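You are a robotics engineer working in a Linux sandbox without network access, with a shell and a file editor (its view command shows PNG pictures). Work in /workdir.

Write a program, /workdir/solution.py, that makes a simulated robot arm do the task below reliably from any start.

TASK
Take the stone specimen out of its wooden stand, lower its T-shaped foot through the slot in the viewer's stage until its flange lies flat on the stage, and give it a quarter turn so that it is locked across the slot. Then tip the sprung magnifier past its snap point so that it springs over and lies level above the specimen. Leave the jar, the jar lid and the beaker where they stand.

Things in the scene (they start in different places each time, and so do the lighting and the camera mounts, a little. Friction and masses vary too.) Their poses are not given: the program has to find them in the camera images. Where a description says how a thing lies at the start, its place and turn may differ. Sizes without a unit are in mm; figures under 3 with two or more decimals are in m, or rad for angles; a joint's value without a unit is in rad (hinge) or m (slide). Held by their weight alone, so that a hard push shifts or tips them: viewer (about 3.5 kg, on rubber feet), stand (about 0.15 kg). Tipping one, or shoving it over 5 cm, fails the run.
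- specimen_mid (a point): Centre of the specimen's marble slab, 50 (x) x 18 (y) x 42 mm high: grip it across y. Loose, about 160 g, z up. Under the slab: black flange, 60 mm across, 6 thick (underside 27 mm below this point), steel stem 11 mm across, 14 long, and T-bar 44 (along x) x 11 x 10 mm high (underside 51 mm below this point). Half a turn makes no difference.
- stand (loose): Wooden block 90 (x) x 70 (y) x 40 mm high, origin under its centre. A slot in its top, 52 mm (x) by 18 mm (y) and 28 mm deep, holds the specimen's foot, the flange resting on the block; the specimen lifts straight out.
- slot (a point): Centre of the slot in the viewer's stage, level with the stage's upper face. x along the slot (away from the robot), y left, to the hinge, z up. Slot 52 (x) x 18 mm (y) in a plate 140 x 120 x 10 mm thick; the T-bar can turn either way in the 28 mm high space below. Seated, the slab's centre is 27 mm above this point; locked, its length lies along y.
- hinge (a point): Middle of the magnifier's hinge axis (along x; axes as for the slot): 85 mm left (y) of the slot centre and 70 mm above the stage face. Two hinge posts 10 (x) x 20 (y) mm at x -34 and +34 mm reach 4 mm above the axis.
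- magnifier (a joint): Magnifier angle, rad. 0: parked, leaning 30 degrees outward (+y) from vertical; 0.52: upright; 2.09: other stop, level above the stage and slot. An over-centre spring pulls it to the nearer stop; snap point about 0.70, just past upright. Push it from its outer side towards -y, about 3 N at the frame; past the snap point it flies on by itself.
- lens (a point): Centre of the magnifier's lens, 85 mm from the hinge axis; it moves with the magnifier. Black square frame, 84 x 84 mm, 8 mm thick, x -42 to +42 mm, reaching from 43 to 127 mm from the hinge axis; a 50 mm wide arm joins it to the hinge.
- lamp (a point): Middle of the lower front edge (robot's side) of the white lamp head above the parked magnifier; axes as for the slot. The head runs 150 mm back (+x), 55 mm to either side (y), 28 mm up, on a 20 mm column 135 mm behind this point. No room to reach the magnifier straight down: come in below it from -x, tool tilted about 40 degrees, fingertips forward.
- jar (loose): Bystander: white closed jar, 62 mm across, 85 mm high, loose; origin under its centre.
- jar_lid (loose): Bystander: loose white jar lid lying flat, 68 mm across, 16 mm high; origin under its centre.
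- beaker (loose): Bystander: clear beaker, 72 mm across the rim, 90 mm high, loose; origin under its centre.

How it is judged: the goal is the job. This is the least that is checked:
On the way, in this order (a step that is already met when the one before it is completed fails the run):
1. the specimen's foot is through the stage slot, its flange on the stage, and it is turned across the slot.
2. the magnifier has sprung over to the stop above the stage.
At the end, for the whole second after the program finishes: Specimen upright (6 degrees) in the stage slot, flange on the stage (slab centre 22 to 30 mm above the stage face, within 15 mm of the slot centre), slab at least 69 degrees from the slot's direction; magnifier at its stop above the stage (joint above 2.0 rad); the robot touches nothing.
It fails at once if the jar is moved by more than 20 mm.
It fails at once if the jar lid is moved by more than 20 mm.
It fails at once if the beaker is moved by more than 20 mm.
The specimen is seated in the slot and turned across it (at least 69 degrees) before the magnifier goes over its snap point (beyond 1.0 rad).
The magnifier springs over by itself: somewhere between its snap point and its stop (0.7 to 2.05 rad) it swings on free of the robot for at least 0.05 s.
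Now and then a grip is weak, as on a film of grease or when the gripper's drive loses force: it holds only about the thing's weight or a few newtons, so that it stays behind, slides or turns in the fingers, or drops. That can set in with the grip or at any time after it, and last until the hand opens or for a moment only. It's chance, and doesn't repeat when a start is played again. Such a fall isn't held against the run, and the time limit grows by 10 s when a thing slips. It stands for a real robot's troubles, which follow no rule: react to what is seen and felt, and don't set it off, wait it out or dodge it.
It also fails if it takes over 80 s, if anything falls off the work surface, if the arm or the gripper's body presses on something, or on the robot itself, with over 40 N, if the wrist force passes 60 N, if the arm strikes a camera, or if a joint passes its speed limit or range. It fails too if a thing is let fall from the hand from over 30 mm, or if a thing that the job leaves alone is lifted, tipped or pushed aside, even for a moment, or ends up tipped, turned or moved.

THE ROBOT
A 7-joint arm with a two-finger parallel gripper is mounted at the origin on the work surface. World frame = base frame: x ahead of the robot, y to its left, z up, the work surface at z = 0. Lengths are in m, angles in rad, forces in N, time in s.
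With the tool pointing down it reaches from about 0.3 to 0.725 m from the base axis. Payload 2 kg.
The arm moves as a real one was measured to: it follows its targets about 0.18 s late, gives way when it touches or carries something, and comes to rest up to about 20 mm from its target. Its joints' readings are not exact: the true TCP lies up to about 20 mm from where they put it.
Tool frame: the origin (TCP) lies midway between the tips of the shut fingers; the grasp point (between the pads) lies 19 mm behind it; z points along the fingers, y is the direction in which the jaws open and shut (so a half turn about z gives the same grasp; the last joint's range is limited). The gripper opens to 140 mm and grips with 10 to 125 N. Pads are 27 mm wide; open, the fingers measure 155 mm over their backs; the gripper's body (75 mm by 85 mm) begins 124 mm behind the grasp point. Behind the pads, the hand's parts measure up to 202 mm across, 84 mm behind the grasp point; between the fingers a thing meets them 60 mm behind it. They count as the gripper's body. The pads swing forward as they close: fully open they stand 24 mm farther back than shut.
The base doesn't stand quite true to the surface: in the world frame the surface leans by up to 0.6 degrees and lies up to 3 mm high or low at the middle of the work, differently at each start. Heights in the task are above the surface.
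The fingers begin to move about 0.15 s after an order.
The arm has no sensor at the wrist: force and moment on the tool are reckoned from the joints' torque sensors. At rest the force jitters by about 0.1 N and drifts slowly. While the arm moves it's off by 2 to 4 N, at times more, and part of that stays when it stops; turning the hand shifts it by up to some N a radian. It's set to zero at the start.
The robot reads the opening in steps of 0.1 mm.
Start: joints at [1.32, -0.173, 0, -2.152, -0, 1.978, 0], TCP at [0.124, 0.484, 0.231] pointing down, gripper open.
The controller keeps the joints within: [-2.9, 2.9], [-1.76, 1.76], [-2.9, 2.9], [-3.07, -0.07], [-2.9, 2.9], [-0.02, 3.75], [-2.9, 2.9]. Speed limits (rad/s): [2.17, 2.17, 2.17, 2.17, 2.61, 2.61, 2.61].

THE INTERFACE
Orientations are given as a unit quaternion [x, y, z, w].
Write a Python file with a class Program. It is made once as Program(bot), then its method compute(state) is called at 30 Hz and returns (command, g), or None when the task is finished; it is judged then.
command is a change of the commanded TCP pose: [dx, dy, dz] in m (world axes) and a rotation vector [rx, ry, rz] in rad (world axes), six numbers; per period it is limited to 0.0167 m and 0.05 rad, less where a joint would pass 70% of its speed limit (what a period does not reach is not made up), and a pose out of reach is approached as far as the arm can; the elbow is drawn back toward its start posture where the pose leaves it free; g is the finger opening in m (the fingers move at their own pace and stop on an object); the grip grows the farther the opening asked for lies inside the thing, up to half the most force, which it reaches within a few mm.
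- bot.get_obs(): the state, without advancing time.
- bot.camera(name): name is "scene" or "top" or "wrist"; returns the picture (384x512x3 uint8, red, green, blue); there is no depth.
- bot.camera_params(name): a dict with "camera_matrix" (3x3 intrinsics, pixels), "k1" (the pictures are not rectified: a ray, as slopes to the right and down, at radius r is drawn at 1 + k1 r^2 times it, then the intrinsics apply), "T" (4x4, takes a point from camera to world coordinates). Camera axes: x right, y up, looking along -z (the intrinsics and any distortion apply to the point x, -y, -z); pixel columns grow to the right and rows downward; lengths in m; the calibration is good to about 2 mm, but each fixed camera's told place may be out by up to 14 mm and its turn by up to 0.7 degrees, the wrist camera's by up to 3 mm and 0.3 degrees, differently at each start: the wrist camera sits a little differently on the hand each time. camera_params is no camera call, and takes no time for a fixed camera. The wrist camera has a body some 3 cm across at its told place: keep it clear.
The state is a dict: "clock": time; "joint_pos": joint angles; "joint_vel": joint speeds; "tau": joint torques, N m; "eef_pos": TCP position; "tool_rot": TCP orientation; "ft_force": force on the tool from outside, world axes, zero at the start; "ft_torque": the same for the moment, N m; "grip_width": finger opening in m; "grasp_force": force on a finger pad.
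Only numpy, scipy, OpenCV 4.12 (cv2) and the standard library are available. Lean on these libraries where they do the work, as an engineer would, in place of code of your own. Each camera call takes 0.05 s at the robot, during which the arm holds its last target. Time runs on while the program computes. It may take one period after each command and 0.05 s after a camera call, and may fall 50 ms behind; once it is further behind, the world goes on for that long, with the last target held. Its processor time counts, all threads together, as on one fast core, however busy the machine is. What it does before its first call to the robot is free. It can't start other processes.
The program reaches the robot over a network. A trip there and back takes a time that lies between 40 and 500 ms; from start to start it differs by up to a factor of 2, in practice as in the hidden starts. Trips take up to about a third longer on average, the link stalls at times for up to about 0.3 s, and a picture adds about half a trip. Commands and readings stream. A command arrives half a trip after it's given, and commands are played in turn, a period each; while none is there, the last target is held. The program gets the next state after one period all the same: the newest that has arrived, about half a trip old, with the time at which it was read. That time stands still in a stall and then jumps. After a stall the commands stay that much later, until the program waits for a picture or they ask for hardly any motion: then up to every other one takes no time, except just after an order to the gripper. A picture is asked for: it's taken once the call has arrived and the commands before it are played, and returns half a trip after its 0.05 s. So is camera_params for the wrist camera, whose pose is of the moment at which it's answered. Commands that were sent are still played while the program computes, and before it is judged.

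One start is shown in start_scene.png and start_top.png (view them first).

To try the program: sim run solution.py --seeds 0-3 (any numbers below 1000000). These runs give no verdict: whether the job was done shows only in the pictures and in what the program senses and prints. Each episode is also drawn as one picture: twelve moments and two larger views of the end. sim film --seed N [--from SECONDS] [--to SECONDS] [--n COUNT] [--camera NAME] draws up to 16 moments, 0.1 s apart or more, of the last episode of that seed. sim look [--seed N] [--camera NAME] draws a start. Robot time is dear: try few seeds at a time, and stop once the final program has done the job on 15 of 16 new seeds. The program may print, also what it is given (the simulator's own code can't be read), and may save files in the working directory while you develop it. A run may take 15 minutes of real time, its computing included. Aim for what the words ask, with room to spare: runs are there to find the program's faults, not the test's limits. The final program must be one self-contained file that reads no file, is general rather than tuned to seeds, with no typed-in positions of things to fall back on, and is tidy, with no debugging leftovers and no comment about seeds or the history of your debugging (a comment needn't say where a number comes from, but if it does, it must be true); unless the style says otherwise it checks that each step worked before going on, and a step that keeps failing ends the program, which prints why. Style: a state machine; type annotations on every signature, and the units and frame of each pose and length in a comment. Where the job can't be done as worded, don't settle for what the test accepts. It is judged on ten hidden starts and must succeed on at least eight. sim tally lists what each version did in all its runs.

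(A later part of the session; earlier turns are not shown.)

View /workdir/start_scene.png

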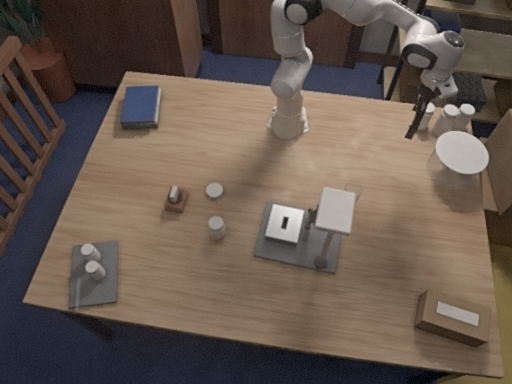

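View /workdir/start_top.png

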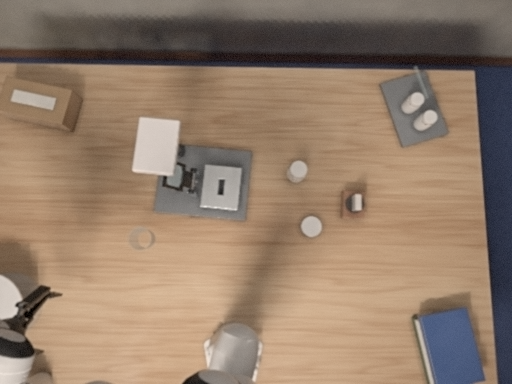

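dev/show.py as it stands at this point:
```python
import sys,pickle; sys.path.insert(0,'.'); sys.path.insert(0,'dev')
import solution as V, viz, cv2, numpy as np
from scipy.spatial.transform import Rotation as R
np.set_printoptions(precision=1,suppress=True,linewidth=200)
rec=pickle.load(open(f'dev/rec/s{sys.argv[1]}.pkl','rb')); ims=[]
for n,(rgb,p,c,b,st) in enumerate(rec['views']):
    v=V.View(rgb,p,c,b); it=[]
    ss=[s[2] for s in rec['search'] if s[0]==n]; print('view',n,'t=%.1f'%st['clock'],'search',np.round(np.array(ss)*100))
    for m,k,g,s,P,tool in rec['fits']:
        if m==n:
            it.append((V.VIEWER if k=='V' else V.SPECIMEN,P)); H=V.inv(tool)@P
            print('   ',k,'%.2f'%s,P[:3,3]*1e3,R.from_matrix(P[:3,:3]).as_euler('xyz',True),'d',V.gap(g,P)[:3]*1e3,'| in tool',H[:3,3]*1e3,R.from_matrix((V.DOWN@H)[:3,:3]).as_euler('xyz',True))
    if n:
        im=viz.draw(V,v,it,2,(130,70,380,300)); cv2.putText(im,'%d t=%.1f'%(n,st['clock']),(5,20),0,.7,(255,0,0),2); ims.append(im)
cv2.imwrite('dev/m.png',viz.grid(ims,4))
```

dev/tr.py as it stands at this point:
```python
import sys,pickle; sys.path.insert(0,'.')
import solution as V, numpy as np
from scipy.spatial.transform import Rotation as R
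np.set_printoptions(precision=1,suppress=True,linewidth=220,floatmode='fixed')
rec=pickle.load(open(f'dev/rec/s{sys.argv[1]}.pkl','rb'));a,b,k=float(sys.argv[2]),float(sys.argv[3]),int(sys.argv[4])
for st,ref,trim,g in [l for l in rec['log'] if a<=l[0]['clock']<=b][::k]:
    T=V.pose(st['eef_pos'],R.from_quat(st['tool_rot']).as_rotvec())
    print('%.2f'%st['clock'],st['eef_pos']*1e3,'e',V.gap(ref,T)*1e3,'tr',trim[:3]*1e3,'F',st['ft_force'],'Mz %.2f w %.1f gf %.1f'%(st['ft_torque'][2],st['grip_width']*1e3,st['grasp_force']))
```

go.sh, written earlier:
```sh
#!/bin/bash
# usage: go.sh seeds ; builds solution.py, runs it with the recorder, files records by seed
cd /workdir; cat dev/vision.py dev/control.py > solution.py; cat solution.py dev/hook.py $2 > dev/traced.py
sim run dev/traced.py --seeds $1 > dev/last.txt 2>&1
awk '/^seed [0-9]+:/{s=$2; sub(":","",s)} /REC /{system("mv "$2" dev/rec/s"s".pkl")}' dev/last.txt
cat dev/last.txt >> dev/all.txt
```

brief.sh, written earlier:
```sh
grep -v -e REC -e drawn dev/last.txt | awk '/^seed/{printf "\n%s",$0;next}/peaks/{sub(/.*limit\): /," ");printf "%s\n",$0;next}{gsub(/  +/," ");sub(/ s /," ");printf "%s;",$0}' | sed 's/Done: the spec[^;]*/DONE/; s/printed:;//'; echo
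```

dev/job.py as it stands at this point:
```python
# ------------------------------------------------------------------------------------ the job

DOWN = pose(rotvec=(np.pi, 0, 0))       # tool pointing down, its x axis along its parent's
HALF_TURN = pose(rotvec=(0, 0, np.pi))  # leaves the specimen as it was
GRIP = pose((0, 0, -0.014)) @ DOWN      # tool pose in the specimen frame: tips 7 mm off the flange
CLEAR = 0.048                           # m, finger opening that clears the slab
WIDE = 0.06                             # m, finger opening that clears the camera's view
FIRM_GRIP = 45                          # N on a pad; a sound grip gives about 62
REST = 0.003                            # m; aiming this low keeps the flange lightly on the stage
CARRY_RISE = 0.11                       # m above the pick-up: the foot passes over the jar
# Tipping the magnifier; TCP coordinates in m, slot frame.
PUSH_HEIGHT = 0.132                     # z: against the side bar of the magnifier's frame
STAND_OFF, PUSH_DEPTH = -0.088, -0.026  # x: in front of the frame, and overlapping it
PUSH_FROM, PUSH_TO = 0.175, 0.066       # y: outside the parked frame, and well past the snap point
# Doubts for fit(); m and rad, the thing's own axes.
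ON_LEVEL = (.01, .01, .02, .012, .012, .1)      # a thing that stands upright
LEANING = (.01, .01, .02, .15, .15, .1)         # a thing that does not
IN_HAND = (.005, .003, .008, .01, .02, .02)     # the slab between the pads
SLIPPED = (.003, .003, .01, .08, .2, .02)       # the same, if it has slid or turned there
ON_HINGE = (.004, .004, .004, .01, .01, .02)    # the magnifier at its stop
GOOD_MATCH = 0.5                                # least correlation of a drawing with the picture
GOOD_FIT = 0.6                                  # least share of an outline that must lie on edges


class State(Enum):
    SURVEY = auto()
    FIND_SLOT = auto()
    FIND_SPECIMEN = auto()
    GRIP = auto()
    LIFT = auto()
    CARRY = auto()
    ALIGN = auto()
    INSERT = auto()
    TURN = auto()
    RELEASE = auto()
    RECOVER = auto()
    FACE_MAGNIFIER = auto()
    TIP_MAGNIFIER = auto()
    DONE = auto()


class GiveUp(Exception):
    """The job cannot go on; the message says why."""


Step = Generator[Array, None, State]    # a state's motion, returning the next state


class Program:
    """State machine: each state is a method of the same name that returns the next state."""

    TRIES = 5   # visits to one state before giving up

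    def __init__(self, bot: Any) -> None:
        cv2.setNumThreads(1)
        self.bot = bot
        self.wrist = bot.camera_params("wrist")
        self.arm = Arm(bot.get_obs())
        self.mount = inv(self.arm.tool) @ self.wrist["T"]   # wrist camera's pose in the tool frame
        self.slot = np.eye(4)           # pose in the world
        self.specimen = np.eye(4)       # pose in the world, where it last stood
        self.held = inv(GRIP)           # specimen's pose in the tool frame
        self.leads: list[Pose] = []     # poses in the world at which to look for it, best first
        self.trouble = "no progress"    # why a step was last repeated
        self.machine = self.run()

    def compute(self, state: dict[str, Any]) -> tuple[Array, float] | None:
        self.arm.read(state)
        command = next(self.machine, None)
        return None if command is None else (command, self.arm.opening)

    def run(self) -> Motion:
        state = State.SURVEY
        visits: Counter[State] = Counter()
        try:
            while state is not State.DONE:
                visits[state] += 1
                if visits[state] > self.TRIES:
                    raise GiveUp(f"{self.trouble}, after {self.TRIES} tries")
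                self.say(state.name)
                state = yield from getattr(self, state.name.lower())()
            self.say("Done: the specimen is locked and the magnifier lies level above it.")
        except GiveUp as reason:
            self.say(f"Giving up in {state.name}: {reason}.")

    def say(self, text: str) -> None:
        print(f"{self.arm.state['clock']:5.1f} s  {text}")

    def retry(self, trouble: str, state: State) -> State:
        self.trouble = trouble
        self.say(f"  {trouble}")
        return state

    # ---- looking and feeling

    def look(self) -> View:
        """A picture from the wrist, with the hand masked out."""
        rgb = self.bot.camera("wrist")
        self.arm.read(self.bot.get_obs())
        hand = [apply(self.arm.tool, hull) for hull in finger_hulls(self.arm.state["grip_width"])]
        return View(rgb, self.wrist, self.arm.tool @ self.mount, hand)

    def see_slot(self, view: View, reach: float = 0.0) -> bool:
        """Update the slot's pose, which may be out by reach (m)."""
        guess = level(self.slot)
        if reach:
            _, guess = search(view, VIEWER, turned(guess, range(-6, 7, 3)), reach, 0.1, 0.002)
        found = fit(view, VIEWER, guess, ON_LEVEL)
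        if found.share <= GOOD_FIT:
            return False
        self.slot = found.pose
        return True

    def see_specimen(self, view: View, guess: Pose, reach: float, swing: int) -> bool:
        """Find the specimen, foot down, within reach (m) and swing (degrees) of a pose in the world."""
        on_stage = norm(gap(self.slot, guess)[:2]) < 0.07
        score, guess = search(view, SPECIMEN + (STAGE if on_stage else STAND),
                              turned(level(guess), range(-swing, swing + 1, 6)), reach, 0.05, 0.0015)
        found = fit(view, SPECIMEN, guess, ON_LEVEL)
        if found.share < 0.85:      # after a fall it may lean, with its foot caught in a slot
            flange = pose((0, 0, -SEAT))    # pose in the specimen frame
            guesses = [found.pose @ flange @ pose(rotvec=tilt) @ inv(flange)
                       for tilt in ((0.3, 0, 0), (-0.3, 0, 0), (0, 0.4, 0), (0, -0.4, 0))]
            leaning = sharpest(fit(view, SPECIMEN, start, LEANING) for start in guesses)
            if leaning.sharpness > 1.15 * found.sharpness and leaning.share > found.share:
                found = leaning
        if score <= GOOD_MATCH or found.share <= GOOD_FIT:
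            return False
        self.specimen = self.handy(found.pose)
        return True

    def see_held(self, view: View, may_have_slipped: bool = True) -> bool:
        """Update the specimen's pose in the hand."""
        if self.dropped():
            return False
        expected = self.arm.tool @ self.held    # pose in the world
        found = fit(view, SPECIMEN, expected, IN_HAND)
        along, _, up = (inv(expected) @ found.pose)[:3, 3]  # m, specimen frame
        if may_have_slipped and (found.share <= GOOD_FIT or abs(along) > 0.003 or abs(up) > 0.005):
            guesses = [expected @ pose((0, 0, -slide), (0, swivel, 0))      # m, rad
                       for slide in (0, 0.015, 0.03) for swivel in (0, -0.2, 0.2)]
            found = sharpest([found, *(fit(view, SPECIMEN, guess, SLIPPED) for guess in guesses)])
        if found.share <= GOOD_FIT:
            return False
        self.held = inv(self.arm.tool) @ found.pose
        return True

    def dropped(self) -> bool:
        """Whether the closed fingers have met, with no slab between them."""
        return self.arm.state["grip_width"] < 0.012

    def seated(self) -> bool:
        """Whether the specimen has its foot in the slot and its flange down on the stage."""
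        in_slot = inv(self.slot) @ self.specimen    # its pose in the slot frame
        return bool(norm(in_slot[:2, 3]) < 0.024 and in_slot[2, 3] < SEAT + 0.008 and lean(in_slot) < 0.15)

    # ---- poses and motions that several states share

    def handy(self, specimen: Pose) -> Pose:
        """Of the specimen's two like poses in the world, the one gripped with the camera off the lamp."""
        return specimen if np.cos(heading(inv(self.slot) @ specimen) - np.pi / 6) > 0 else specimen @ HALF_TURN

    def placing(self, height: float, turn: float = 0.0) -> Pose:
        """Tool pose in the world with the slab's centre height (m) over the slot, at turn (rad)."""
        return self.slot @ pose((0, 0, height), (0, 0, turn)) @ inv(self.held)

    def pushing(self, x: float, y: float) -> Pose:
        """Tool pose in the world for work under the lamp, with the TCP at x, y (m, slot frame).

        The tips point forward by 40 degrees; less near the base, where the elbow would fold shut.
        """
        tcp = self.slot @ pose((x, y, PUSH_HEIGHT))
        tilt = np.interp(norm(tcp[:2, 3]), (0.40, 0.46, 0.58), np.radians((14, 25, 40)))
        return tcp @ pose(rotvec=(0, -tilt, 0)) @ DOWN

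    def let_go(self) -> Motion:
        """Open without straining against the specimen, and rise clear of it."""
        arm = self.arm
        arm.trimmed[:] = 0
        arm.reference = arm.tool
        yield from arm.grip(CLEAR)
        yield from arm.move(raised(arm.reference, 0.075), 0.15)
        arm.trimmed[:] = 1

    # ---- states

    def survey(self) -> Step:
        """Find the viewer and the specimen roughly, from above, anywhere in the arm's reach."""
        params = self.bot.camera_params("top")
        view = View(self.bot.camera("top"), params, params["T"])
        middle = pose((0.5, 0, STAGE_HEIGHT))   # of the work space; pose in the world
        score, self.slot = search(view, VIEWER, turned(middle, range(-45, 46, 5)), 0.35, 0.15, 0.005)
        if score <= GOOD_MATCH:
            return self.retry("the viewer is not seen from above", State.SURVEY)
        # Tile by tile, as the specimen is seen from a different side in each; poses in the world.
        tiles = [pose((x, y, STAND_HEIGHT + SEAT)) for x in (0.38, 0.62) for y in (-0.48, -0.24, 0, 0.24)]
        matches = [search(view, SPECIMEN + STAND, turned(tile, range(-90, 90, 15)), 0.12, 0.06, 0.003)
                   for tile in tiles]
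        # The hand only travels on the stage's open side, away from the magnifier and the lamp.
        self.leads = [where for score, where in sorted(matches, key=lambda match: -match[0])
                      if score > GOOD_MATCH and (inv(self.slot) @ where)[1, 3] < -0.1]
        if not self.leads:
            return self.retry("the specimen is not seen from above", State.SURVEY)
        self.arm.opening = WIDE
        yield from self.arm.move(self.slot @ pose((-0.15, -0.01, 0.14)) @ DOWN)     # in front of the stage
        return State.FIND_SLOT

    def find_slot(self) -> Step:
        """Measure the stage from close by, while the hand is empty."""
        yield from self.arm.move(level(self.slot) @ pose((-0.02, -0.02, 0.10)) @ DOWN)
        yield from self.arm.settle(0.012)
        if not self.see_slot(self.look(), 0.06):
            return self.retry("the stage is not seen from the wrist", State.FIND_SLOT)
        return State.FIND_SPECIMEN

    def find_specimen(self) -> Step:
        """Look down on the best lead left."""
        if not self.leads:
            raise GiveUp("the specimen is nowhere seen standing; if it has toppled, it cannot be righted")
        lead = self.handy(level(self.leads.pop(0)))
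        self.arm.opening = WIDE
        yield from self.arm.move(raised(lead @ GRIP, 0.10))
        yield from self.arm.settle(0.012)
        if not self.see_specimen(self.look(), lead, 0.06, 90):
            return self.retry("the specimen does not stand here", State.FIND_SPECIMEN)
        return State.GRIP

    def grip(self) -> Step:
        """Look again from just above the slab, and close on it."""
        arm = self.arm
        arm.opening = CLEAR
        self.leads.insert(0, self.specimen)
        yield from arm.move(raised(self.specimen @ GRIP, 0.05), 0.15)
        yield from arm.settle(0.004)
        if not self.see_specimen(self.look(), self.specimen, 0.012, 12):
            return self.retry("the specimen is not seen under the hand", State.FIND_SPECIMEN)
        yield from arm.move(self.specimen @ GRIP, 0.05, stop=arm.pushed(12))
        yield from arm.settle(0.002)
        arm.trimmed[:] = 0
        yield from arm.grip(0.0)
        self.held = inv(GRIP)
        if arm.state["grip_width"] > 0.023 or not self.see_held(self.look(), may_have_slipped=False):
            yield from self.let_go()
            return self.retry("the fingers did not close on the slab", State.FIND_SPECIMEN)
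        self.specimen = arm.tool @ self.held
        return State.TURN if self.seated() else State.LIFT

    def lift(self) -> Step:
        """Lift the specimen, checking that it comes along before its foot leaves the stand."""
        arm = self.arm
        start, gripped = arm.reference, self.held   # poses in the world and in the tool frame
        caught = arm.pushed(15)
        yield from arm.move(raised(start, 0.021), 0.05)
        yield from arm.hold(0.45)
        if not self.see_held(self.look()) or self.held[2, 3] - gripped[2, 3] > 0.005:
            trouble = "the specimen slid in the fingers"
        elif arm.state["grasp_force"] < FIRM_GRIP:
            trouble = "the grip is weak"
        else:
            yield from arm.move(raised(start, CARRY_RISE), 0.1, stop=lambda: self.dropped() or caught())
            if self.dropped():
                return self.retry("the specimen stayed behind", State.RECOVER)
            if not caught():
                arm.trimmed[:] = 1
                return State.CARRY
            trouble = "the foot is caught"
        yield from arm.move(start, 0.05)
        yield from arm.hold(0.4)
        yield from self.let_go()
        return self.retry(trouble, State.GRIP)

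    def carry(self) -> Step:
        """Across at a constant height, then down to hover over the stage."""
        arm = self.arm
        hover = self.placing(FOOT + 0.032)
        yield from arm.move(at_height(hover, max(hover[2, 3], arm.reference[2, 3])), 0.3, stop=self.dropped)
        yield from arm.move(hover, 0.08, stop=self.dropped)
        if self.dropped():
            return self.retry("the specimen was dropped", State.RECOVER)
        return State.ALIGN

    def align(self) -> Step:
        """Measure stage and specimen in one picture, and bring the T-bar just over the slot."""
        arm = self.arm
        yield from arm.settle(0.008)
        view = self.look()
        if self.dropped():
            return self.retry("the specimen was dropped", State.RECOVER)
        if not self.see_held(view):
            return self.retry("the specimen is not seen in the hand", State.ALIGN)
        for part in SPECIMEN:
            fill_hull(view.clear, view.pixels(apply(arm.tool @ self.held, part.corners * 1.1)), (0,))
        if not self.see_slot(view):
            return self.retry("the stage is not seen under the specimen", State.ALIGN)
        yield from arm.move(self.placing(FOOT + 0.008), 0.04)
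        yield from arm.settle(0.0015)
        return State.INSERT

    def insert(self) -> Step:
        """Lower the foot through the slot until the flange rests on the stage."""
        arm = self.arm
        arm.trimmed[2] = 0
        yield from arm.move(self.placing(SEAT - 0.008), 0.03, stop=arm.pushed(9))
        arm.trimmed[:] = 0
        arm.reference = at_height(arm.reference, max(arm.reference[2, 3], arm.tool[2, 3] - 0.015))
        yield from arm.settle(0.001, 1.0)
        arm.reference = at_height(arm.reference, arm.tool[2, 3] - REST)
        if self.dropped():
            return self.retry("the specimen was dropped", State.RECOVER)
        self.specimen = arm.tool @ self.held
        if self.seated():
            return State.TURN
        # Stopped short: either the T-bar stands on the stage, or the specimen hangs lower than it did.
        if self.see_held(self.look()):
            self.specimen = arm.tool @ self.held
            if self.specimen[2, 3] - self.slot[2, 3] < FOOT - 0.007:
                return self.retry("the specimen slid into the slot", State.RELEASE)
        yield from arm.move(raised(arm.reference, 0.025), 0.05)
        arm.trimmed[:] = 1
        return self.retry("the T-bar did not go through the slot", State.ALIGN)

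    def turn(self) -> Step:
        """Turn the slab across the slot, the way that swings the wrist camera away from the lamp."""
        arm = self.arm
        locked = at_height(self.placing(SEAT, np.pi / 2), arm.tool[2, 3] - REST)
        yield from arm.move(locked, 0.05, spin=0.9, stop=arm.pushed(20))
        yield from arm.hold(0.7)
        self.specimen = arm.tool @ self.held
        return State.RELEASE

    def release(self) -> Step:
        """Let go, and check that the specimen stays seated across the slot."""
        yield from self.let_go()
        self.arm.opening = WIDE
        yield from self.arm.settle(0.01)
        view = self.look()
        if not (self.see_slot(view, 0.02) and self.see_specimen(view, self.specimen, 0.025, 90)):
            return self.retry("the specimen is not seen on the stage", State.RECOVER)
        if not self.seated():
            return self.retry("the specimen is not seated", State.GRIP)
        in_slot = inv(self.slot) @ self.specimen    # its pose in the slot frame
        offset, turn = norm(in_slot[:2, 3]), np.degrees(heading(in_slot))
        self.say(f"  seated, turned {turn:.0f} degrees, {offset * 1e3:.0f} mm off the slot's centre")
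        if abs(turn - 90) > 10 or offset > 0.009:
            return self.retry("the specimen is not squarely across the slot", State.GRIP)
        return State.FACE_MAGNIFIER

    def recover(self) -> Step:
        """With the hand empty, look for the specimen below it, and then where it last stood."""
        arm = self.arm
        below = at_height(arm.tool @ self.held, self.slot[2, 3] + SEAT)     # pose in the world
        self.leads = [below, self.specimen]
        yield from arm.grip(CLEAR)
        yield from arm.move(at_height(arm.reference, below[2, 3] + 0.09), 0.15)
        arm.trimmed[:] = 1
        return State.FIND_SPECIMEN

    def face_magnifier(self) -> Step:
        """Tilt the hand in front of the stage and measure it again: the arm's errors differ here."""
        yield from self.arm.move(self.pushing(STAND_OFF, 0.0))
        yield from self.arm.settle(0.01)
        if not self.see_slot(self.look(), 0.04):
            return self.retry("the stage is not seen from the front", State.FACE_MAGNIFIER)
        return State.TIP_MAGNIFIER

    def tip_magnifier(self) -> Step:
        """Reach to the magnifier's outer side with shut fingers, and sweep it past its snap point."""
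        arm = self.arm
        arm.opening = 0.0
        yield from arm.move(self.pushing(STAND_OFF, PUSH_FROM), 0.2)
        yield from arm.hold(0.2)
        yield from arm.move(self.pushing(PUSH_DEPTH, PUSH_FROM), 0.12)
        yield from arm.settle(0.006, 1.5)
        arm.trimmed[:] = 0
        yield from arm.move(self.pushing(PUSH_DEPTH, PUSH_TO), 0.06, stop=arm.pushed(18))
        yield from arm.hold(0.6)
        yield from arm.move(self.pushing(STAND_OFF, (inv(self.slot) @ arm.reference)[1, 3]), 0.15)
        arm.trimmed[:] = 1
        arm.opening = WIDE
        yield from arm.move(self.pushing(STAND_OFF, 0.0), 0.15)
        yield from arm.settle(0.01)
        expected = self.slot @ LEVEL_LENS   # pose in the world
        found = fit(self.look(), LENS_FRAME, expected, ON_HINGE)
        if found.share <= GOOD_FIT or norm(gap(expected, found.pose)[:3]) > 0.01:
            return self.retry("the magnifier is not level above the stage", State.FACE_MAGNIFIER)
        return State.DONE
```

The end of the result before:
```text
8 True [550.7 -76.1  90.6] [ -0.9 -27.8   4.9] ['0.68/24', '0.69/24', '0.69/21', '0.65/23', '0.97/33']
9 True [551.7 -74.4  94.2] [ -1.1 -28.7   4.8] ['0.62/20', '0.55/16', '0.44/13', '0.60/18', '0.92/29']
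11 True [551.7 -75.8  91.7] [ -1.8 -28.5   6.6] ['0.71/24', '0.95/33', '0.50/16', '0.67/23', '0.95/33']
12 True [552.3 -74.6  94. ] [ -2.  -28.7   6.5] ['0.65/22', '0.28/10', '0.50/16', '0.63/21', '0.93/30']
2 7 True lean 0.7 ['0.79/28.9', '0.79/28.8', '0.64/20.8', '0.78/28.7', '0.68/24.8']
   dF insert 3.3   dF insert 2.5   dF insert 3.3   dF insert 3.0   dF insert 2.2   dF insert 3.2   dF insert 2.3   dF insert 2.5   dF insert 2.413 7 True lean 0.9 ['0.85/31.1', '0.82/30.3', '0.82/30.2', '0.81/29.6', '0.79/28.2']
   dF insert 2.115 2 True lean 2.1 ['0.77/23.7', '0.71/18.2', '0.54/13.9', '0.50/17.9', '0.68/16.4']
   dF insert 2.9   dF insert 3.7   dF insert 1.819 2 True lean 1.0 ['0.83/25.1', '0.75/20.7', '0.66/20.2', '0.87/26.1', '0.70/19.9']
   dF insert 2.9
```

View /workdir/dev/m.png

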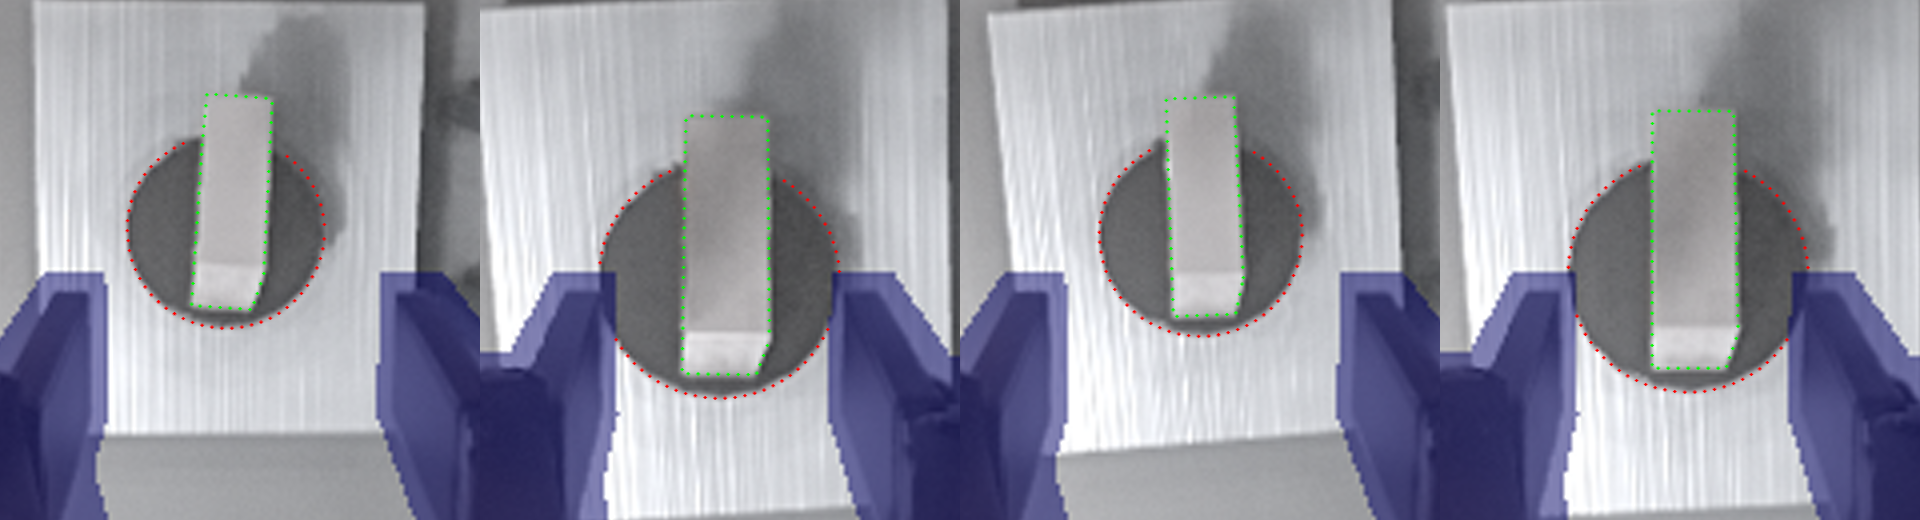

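```bash
cd /workdir; python3 - <<'E'
s=open('dev/job.py').read()
s=s.replace("turned(level(guess), range(-swing","turned(guess, range(-swing")
s=s.replace("self.see_specimen(view, self.specimen, 0.025, 90)","self.see_specimen(view, level(self.specimen), 0.025, 90)")
s=s.replace("arm.move(raised(self.specimen @ GRIP, 0.05), 0.15)","arm.move(self.gripping(0.05), 0.15)").replace("arm.move(self.specimen @ GRIP, 0.05, stop","arm.move(self.gripping(0.0), 0.05, stop")
s=s.replace('''    def placing(self''','''    def gripping(self, back: float) -> Pose:
        """Tool pose in the world, back (m) from the grip. The jaws stay level: they square the slab up."""
        roll = np.arctan2(self.specimen[2, 1], self.specimen[2, 2])     # rad
        return self.specimen @ pose(rotvec=(-roll, 0, 0)) @ pose((0, 0, back)) @ GRIP

    def placing(self''')
s=s.replace('''        if not (self.see_slot(view, 0.02) and self.see_specimen(view, level(self.specimen), 0.025, 90)):
''','''        expected = level(self.specimen)     # pose in the world
        if not (self.see_slot(view, 0.02) and self.see_specimen(view, expected, 0.025, 90)):
''')
open('dev/job.py','w').write(s)
E
dev/go.sh 14 dev/inj_b.py; sh dev/brief.sh
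cat > dev/inj_c.py <<'E'

# fault: drop in mid-carry
_B2=Program
class Program(_B2):
    def carry(s):
        g=super().carry();i=0
        try:
            while True:
                c=next(g);i+=1
                if i==30: s.arm.opening=.024
                if i==42: s.arm.opening=0.
                yield c
        except StopIteration as e: return e.value
E
dev/go.sh 12 dev/inj_c.py; sh dev/brief.sh; grep drawn dev/last.txt
```

```text

seed 14: ran (53.93 s, 0.64 s of it while the program computed) {'wrist_N': 11.21, 'joint_speed': 0.46}
  0.1 SURVEY; 2.8 FIND_SLOT; 4.4 FIND_SPECIMEN; 6.2 GRIP; 10.8 LIFT; 13.3 CARRY; 15.6 ALIGN; 17.8 INSERT; 21.6 the specimen was dropped; 23.2 FIND_SPECIMEN; 24.0 GRIP; 28.2 TURN; 31.1 RELEASE; 33.7 seated, turned 90 degrees, 1 mm off the slot's centre; 33.7 FACE_MAGNIFIER; 36.6 TIP_MAGNIFIER; 43.6 the magnifier is not level above the stage; 43.6 FACE_MAGNIFIER; 44.2 TIP_MAGNIFIER; 52.1 DONE;1 run;

seed 12: ran (39.23 s, 1.01 s of it while the program computed) {'wrist_N': 7.06, 'joint_speed': 0.42}
  0.1 SURVEY; 2.5 FIND_SLOT; 4.4 FIND_SPECIMEN; 7.2 GRIP; 11.7 LIFT; 15.7 the specimen slid in the fingers; 15.7 GRIP; 19.7 LIFT; 23.7 the specimen slid in the fingers; 23.7 GRIP; 27.7 LIFT; 30.2 CARRY; 32.1 the specimen was dropped; 32.6 FIND_SPECIMEN; 34.5 the specimen does not stand here; 34.5 FIND_SPECIMEN; 37.2 the specimen does not stand here; 37.2 FIND_SPECIMEN; 37.2 Giving up in FIND_SPECIMEN: the specimen is nowhere seen standing; if it has toppled, it cannot be righted.;1 run;
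seed 12 drawn, picture: /workdir/pics/film_26_12.png
```

```bash
cd /workdir; python3 dev/show.py 12 | cut -c1-170 | head -60; python3 dev/tr.py 12 11 15.7 6
```

View /workdir/dev/m.png

View /workdir/pics/film_26_12.png

```text
view 0 t=0.1 search [86. 27. 54. 37. 49. 77. 36. 40. 35.]
view 1 t=4.4 search [55.]
    V 1.00 [576.9  26.7  61.4] [-0.5 -0.8 -8.8] d [1.9 1.7 1.4] | in tool [29.8 -6.2 94.4] [ 0.1 -0.6  1.4]
view 2 t=7.2 search [71.]
    S 0.90 [ 557.9 -429.6   79.9] [ -1.2  -0.3 -21.4] d [-2.1  2.4 12.9] | in tool [ 1.1 23.5 72.9] [-1.2 -0.2 -7.1]
view 3 t=8.9 search [81.]
    S 0.95 [ 559.5 -426.4   78.9] [ -1.2  -0.6 -21. ] d [ 0.   0.2 -1.1] | in tool [-1.8 -2.6 37.2] [-1.2 -0.2  0.2]
view 4 t=11.7 search []
    S 0.87 [ 559.2 -427.5   78.5] [ -0.2  -1.1 -21.9] d [-0.  -1.7 -0.1] | in tool [  0.6   1.6 -13.9] [-0.4 -0.5 -0.8]
view 5 t=13.0 search []
    S 0.90 [ 558.8 -428.    80.7] [ -0.2  -2.  -22. ] d [ -1.2   0.2 -16.9] | in tool [-0.8  1.9  3. ] [-0.4 -1.3 -1.1]
    S 0.93 [ 558.7 -427.9   81.1] [ -0.2  -2.4 -22.1] d [ -1.3   0.2 -16.5] | in tool [-0.9  1.9  2.6] [-0.3 -1.6 -1.2]
    S 0.95 [ 558.6 -427.8   81.6] [ -0.5  -2.9 -21.7] d [ -1.4   0.3 -16. ] | in tool [-1.1  1.8  2.1] [-0.6 -2.2 -0.7]
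    S 0.90 [ 558.4 -427.7   82. ] [ -0.5  -2.8 -21.6] d [ -1.6   0.5 -15.6] | in tool [-1.3  1.8  1.6] [-0.6 -2.  -0.6]
    S 0.90 [ 558.7 -427.8   81. ] [ -0.4  -2.3 -21.7] d [-1.5  0.5 -1.6] | in tool [-0.9  1.8  2.7] [-0.6 -1.6 -0.7]
    S 0.91 [ 558.7 -427.9   80.9] [ -0.2  -2.3 -22.1] d [-1.6  0.4 -1.7] | in tool [-0.9  1.9  2.8] [-0.3 -1.6 -1.2]
    S 0.92 [ 558.7 -427.8   81.1] [ -0.5  -2.4 -21.6] d [-1.6  0.5 -1.4] | in tool [-0.9  1.8  2.5] [-0.6 -1.6 -0.7]
    S 0.90 [ 558.9 -427.9   80.6] [ -0.4  -2.1 -21.7] d [-1.7  0.7 13. ] | in tool [-0.8  1.8  3.1] [-0.5 -1.4 -0.8]
    S 0.90 [ 558.4 -427.7   81.4] [ -0.5  -3.  -21.5] d [-2.1  0.9 13.9] | in tool [-1.2  1.8  2.2] [-0.6 -2.2 -0.6]
    S 0.87 [ 559.1 -427.9   80. ] [ -0.3  -1.7 -21.8] d [-1.5  0.6 12.4] | in tool [-0.6  1.8  3.7] [-0.5 -1.  -0.8]
view 6 t=17.0 search [80.]
    S 0.96 [ 559.7 -428.    79.3] [ -1.7  -1.5 -20.9] d [ 0.5 -0.5  0.8] | in tool [-0.5  0.2 33.7] [-1.7 -0.3  1.1]
view 7 t=19.7 search []
    S 0.79 [ 559.7 -429.5   78.9] [ -0.2  -1.2 -22. ] d [-0.3 -1.5 -0.1] | in tool [  0.3   1.5 -13.9] [-0.2  0.3 -0.7]
view 8 t=21.0 search []
    S 0.86 [ 559.3 -429.5   79. ] [ -0.1  -1.3 -22.1] d [ -0.5   0.  -18.7] | in tool [-0.7  1.7  4.8] [-0.1  0.3 -0.8]
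    S 0.85 [ 558.8 -429.4   80.3] [ -0.3  -2.  -22.1] d [ -0.9   0.2 -17.4] | in tool [-1.1  1.7  3.5] [-0.3 -0.5 -0.7]
    S 0.62 [ 553.3 -427.7   97.6] [ -0.1 -14.4 -21.7] d [-6.5  1.8 -0.1] | in tool [ -6.4   2.2 -13.9] [ -0.  -12.8  -0.4]
    S 0.85 [ 558.6 -429.3   80.9] [ -0.4  -2.3 -22. ] d [ -1.2   0.2 -16.8] | in tool [-1.3  1.7  2.9] [-0.3 -0.8 -0.7]
    S 0.89 [ 559.1 -429.4   79.6] [ -0.4  -1.7 -21.9] d [-0.9  0.3 -3.1] | in tool [-0.8  1.7  4.2] [-0.3 -0.1 -0.6]
    S 0.90 [ 558.5 -429.3   81. ] [ -0.3  -2.5 -22.3] d [-1.5  0.4 -1.7] | in tool [-1.4  1.8  2.8] [-0.2 -0.9 -0.9]
    S 0.86 [ 558.9 -429.4   80.1] [ -0.3  -1.9 -22.1] d [-1.2  0.3 -2.5] | in tool [-1.1  1.7  3.6] [-0.2 -0.4 -0.7]
    S 0.93 [ 560.2 -429.7   76.4] [ -0.1   0.2 -22. ] d [-0.1  0.2  8.8] | in tool [0.2 1.5 7.4] [-0.1  1.7 -0.6]
    S 0.88 [ 558.2 -429.2   81.7] [ -0.5  -3.2 -22. ] d [-2.1  0.7 14. ] | in tool [-1.7  1.8  2.1] [-0.5 -1.6 -0.6]
    S 0.91 [ 560.1 -429.7   76.7] [  0.   -0.  -22.2] d [-0.2  0.1  9.1] | in tool [0.1 1.6 7.1] [ 0.1  1.5 -0.8]
view 9 t=25.1 search [79.]
    S 0.95 [ 559.7 -430.    79.4] [ -1.5  -1.5 -21.6] d [-0.  -0.4  0.5] | in tool [-0.8  1.1 33.8] [-1.6 -0.2  0.2]
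view 10 t=27.7 search []
    S 0.86 [ 558.3 -431.8   80.7] [ -0.7  -2.4 -22.7] d [-1.2 -1.8  2. ] | in tool [ -0.4   2.1 -16. ] [-0.6 -0.9 -0.9]
view 11 t=29.0 search []
    S 0.89 [ 559.1 -431.4   97.6] [ -0.9  -2.2 -22.2] d [ 0.7  0.2 -1.3] | in tool [  0.2   1.7 -14.7] [-0.9 -0.7 -0.3]
view 12 t=34.5 search [34.]
    S 0.15 [632.6 -65.9  91.8] [ 0.1  0.  25.5] d [-1.2  4.2  3.4] | in tool [ 54.7 -27.7  81. ] [ 0.2 -0.3 37.4]
    S 0.12 [637.4 -71.5  91.7] [17.2 -0.8 24.8] d [1.3 1.5 1.1] | in tool [ 60.5 -23.1  81.1] [17.3 -1.1 36.7]
    S 0.21 [627.4 -55.   90.5] [-18.2  -1.   24.8] d [-1.8  3.6 -0.1] | in tool [ 47.3 -37.2  82.2] [-18.1  -1.3  36.7]
    S 0.43 [645.2 -56.4  87.8] [13.5 10.3 31.8] d [ 3.1  5.  -1.9] | in tool [ 65.1 -39.6  84.9] [13.6 10.  43.7]
    S 0.14 [620.8 -68.   94.6] [  8.2 -25.8  22.4] d [-2.3  2.4  4.9] | in tool [ 43.6 -23.1  78.2] [  8.4 -26.1  34.3]
view 13 t=37.2 search [45.]
    S 0.41 [ 559.9 -414.1  117.8] [ -0.8  -0.  -21.3] d [-2.9  1.2 37.2] | in tool [ -9.2 -16.   47.3] [-0.9  0.2  1.3]
    S 0.32 [ 554.8 -412.9  127.4] [ 12.2   4.2 -22.8] d [-2.2  8.7 10.7] | in tool [-14.4 -15.2  37.7] [12.1  4.4 -0.1]
    S 0.35 [ 562.6 -402.1  116.7] [-67.1  -7.3 -15.8] d [-0.2  4.6  0.2] | in tool [-11.3 -28.1  48.4] [-67.2  -7.    6.9]
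    S 0.42 [ 569.  -416.5   95.6] [  2.   23.3 -29.1] d [ -0.7   1.4 -20.1] | in tool [  0.  -17.3  69.5] [ 1.9 23.5 -6.5]
    S 0.58 [ 548.8 -409.6  116.4] [ -0.4 -26.  -23.9] d [-1.3  0.7  0.7] | in tool [-21.3 -15.9  48.6] [ -0.5 -25.8  -1.2]
11.03 [ 558.9 -426.4   63.5] e [-0.7  0.0 -1.4  2.5  1.0  1.1] tr [-1.1  0.8  4.2] F [-2.1  0.4 -0.1] Mz 0.33 w 48.0 gf 0.0
11.22 [ 558.8 -427.5   64.7] e [-0.8 -1.0 -0.2 -3.7  3.7  0.8] tr [-1.1  0.8  4.2] F [ 0.1 -1.7 -2.1] Mz 0.29 w 16.0 gf 63.1
11.43 [ 559.2 -426.0   64.8] e [-0.4  0.4 -0.1 -1.1  2.3  1.0] tr [-1.1  0.8  4.2] F [-2.3 -1.3 -0.5] Mz 0.16 w 16.0 gf 63.2
11.88 [ 559.3 -425.7   64.6] e [-0.3  0.7 -6.6  4.6 -1.6 -1.3] tr [-1.1  0.8  4.2] F [-1.9  0.2  2.6] Mz 0.28 w 17.1 gf 27.0
12.09 [ 559.3 -425.9   64.8] e [ -0.3   0.5 -16.4   2.9  -0.7   0.7] tr [-1.1  0.8  4.2] F [-1.4  0.6 -0.5] Mz 0.22 w 17.1 gf 26.8
12.29 [ 558.9 -426.9   67.5] e [ -0.7  -0.5 -18.4  -0.4   1.9   2.3] tr [-1.1  0.8  4.2] F [-1.2  0.4 -2.5] Mz 0.21 w 17.1 gf 24.8
12.48 [ 559.3 -427.2   77.3] e [-0.3 -0.8 -8.6 -0.9  2.0  1.4] tr [-1.1  0.8  4.2] F [-1.6  1.1 -1.7] Mz 0.34 w 17.1 gf 19.3
12.68 [ 560.0 -426.7   83.6] e [ 0.4 -0.3 -2.2 -1.0 -0.9  1.4] tr [-1.1  0.8  4.2] F [-2.7  2.6 -2.3] Mz 0.67 w 16.6 gf 26.3
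13.28 [ 560.2 -426.5   83.7] e [ 0.6 -0.0 -0.4  1.3 -2.7  0.9] tr [-1.1  0.8  4.2] F [-2.9  2.9 -1.1] Mz 0.72 w 16.6 gf 26.4
13.48 [ 560.2 -426.5   83.7] e [ 0.6 -0.0  9.1  0.8 -2.3  1.4] tr [-1.1  0.8  4.2] F [-2.9  3.2 -1.1] Mz 0.74 w 16.6 gf 26.4
13.68 [ 560.1 -426.2   83.3] e [ 0.5  0.3 17.6 -0.3 -0.7  1.6] tr [-1.1  0.8  4.2] F [-2.9  3.4  2.1] Mz 0.72 w 16.6 gf 26.7
13.85 [ 560.9 -426.3   79.9] e [ 1.3  0.2 15.0 -2.3 -3.8  1.5] tr [-1.1  0.8  4.2] F [-2.4  3.2  3.7] Mz 0.67 w 16.6 gf 28.8
14.08 [ 561.6 -426.4   71.4] e [ 2.0  0.1  6.6 -1.4 -6.6  1.0] tr [-1.1  0.8  4.2] F [-1.5  2.3  5.1] Mz 0.45 w 16.7 gf 35.8
14.28 [ 561.5 -426.4   70.0] e [-0.0 -0.0 -0.1 -0.0  0.1  0.0] tr [-1.1  0.8  4.2] F [-1.4  2.3  4.4] Mz 0.47 w 17.0 gf 27.0
14.47 [ 561.6 -426.3   70.0] e [ 0.0  0.1 -0.2 -0.8  0.8  1.5] tr [-1.1  0.8  4.2] F [-1.8  1.7  4.2] Mz 0.43 w 17.0 gf 27.0
14.68 [ 561.6 -426.3   70.0] e [ 0.0  0.1 -0.2  0.4 -0.0  1.1] tr [-1.1  0.8  4.2] F [-1.6  2.0  1.6] Mz 0.48 w 48.0 gf 0.0
14.88 [ 561.7 -426.2   70.0] e [ 0.1  0.3 -0.3  1.6 -0.9  0.7] tr [-1.1  0.8  4.2] F [-1.4  1.6  1.7] Mz 0.39 w 48.0 gf 0.0
15.07 [ 561.7 -426.2   70.0] e [  0.1   0.2 -11.4   1.6  -0.9   0.7] tr [-1.1  0.8  4.2] F [-1.3  1.4  1.3] Mz 0.33 w 48.0 gf 0.0
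15.27 [ 561.6 -426.3   70.1] e [  0.1   0.1 -40.1   1.1  -0.8   1.0] tr [-1.1  0.8  4.2] F [-1.6  1.0  0.5] Mz 0.36 w 48.0 gf 0.0
15.47 [ 562.0 -427.0   81.9] e [  0.4  -0.5 -55.8   0.3   0.7   2.2] tr [-1.1  0.8  4.2] F [-0.1  2.5 -1.0] Mz 0.31 w 48.0 gf 0.0
15.66 [ 562.5 -427.1  110.8] e [  0.9  -0.7 -34.4   0.2   0.7   1.9] tr [-1.1  0.8  4.2] F [-1.7  2.8  0.5] Mz 0.58 w 48.0 gf 0.0
```

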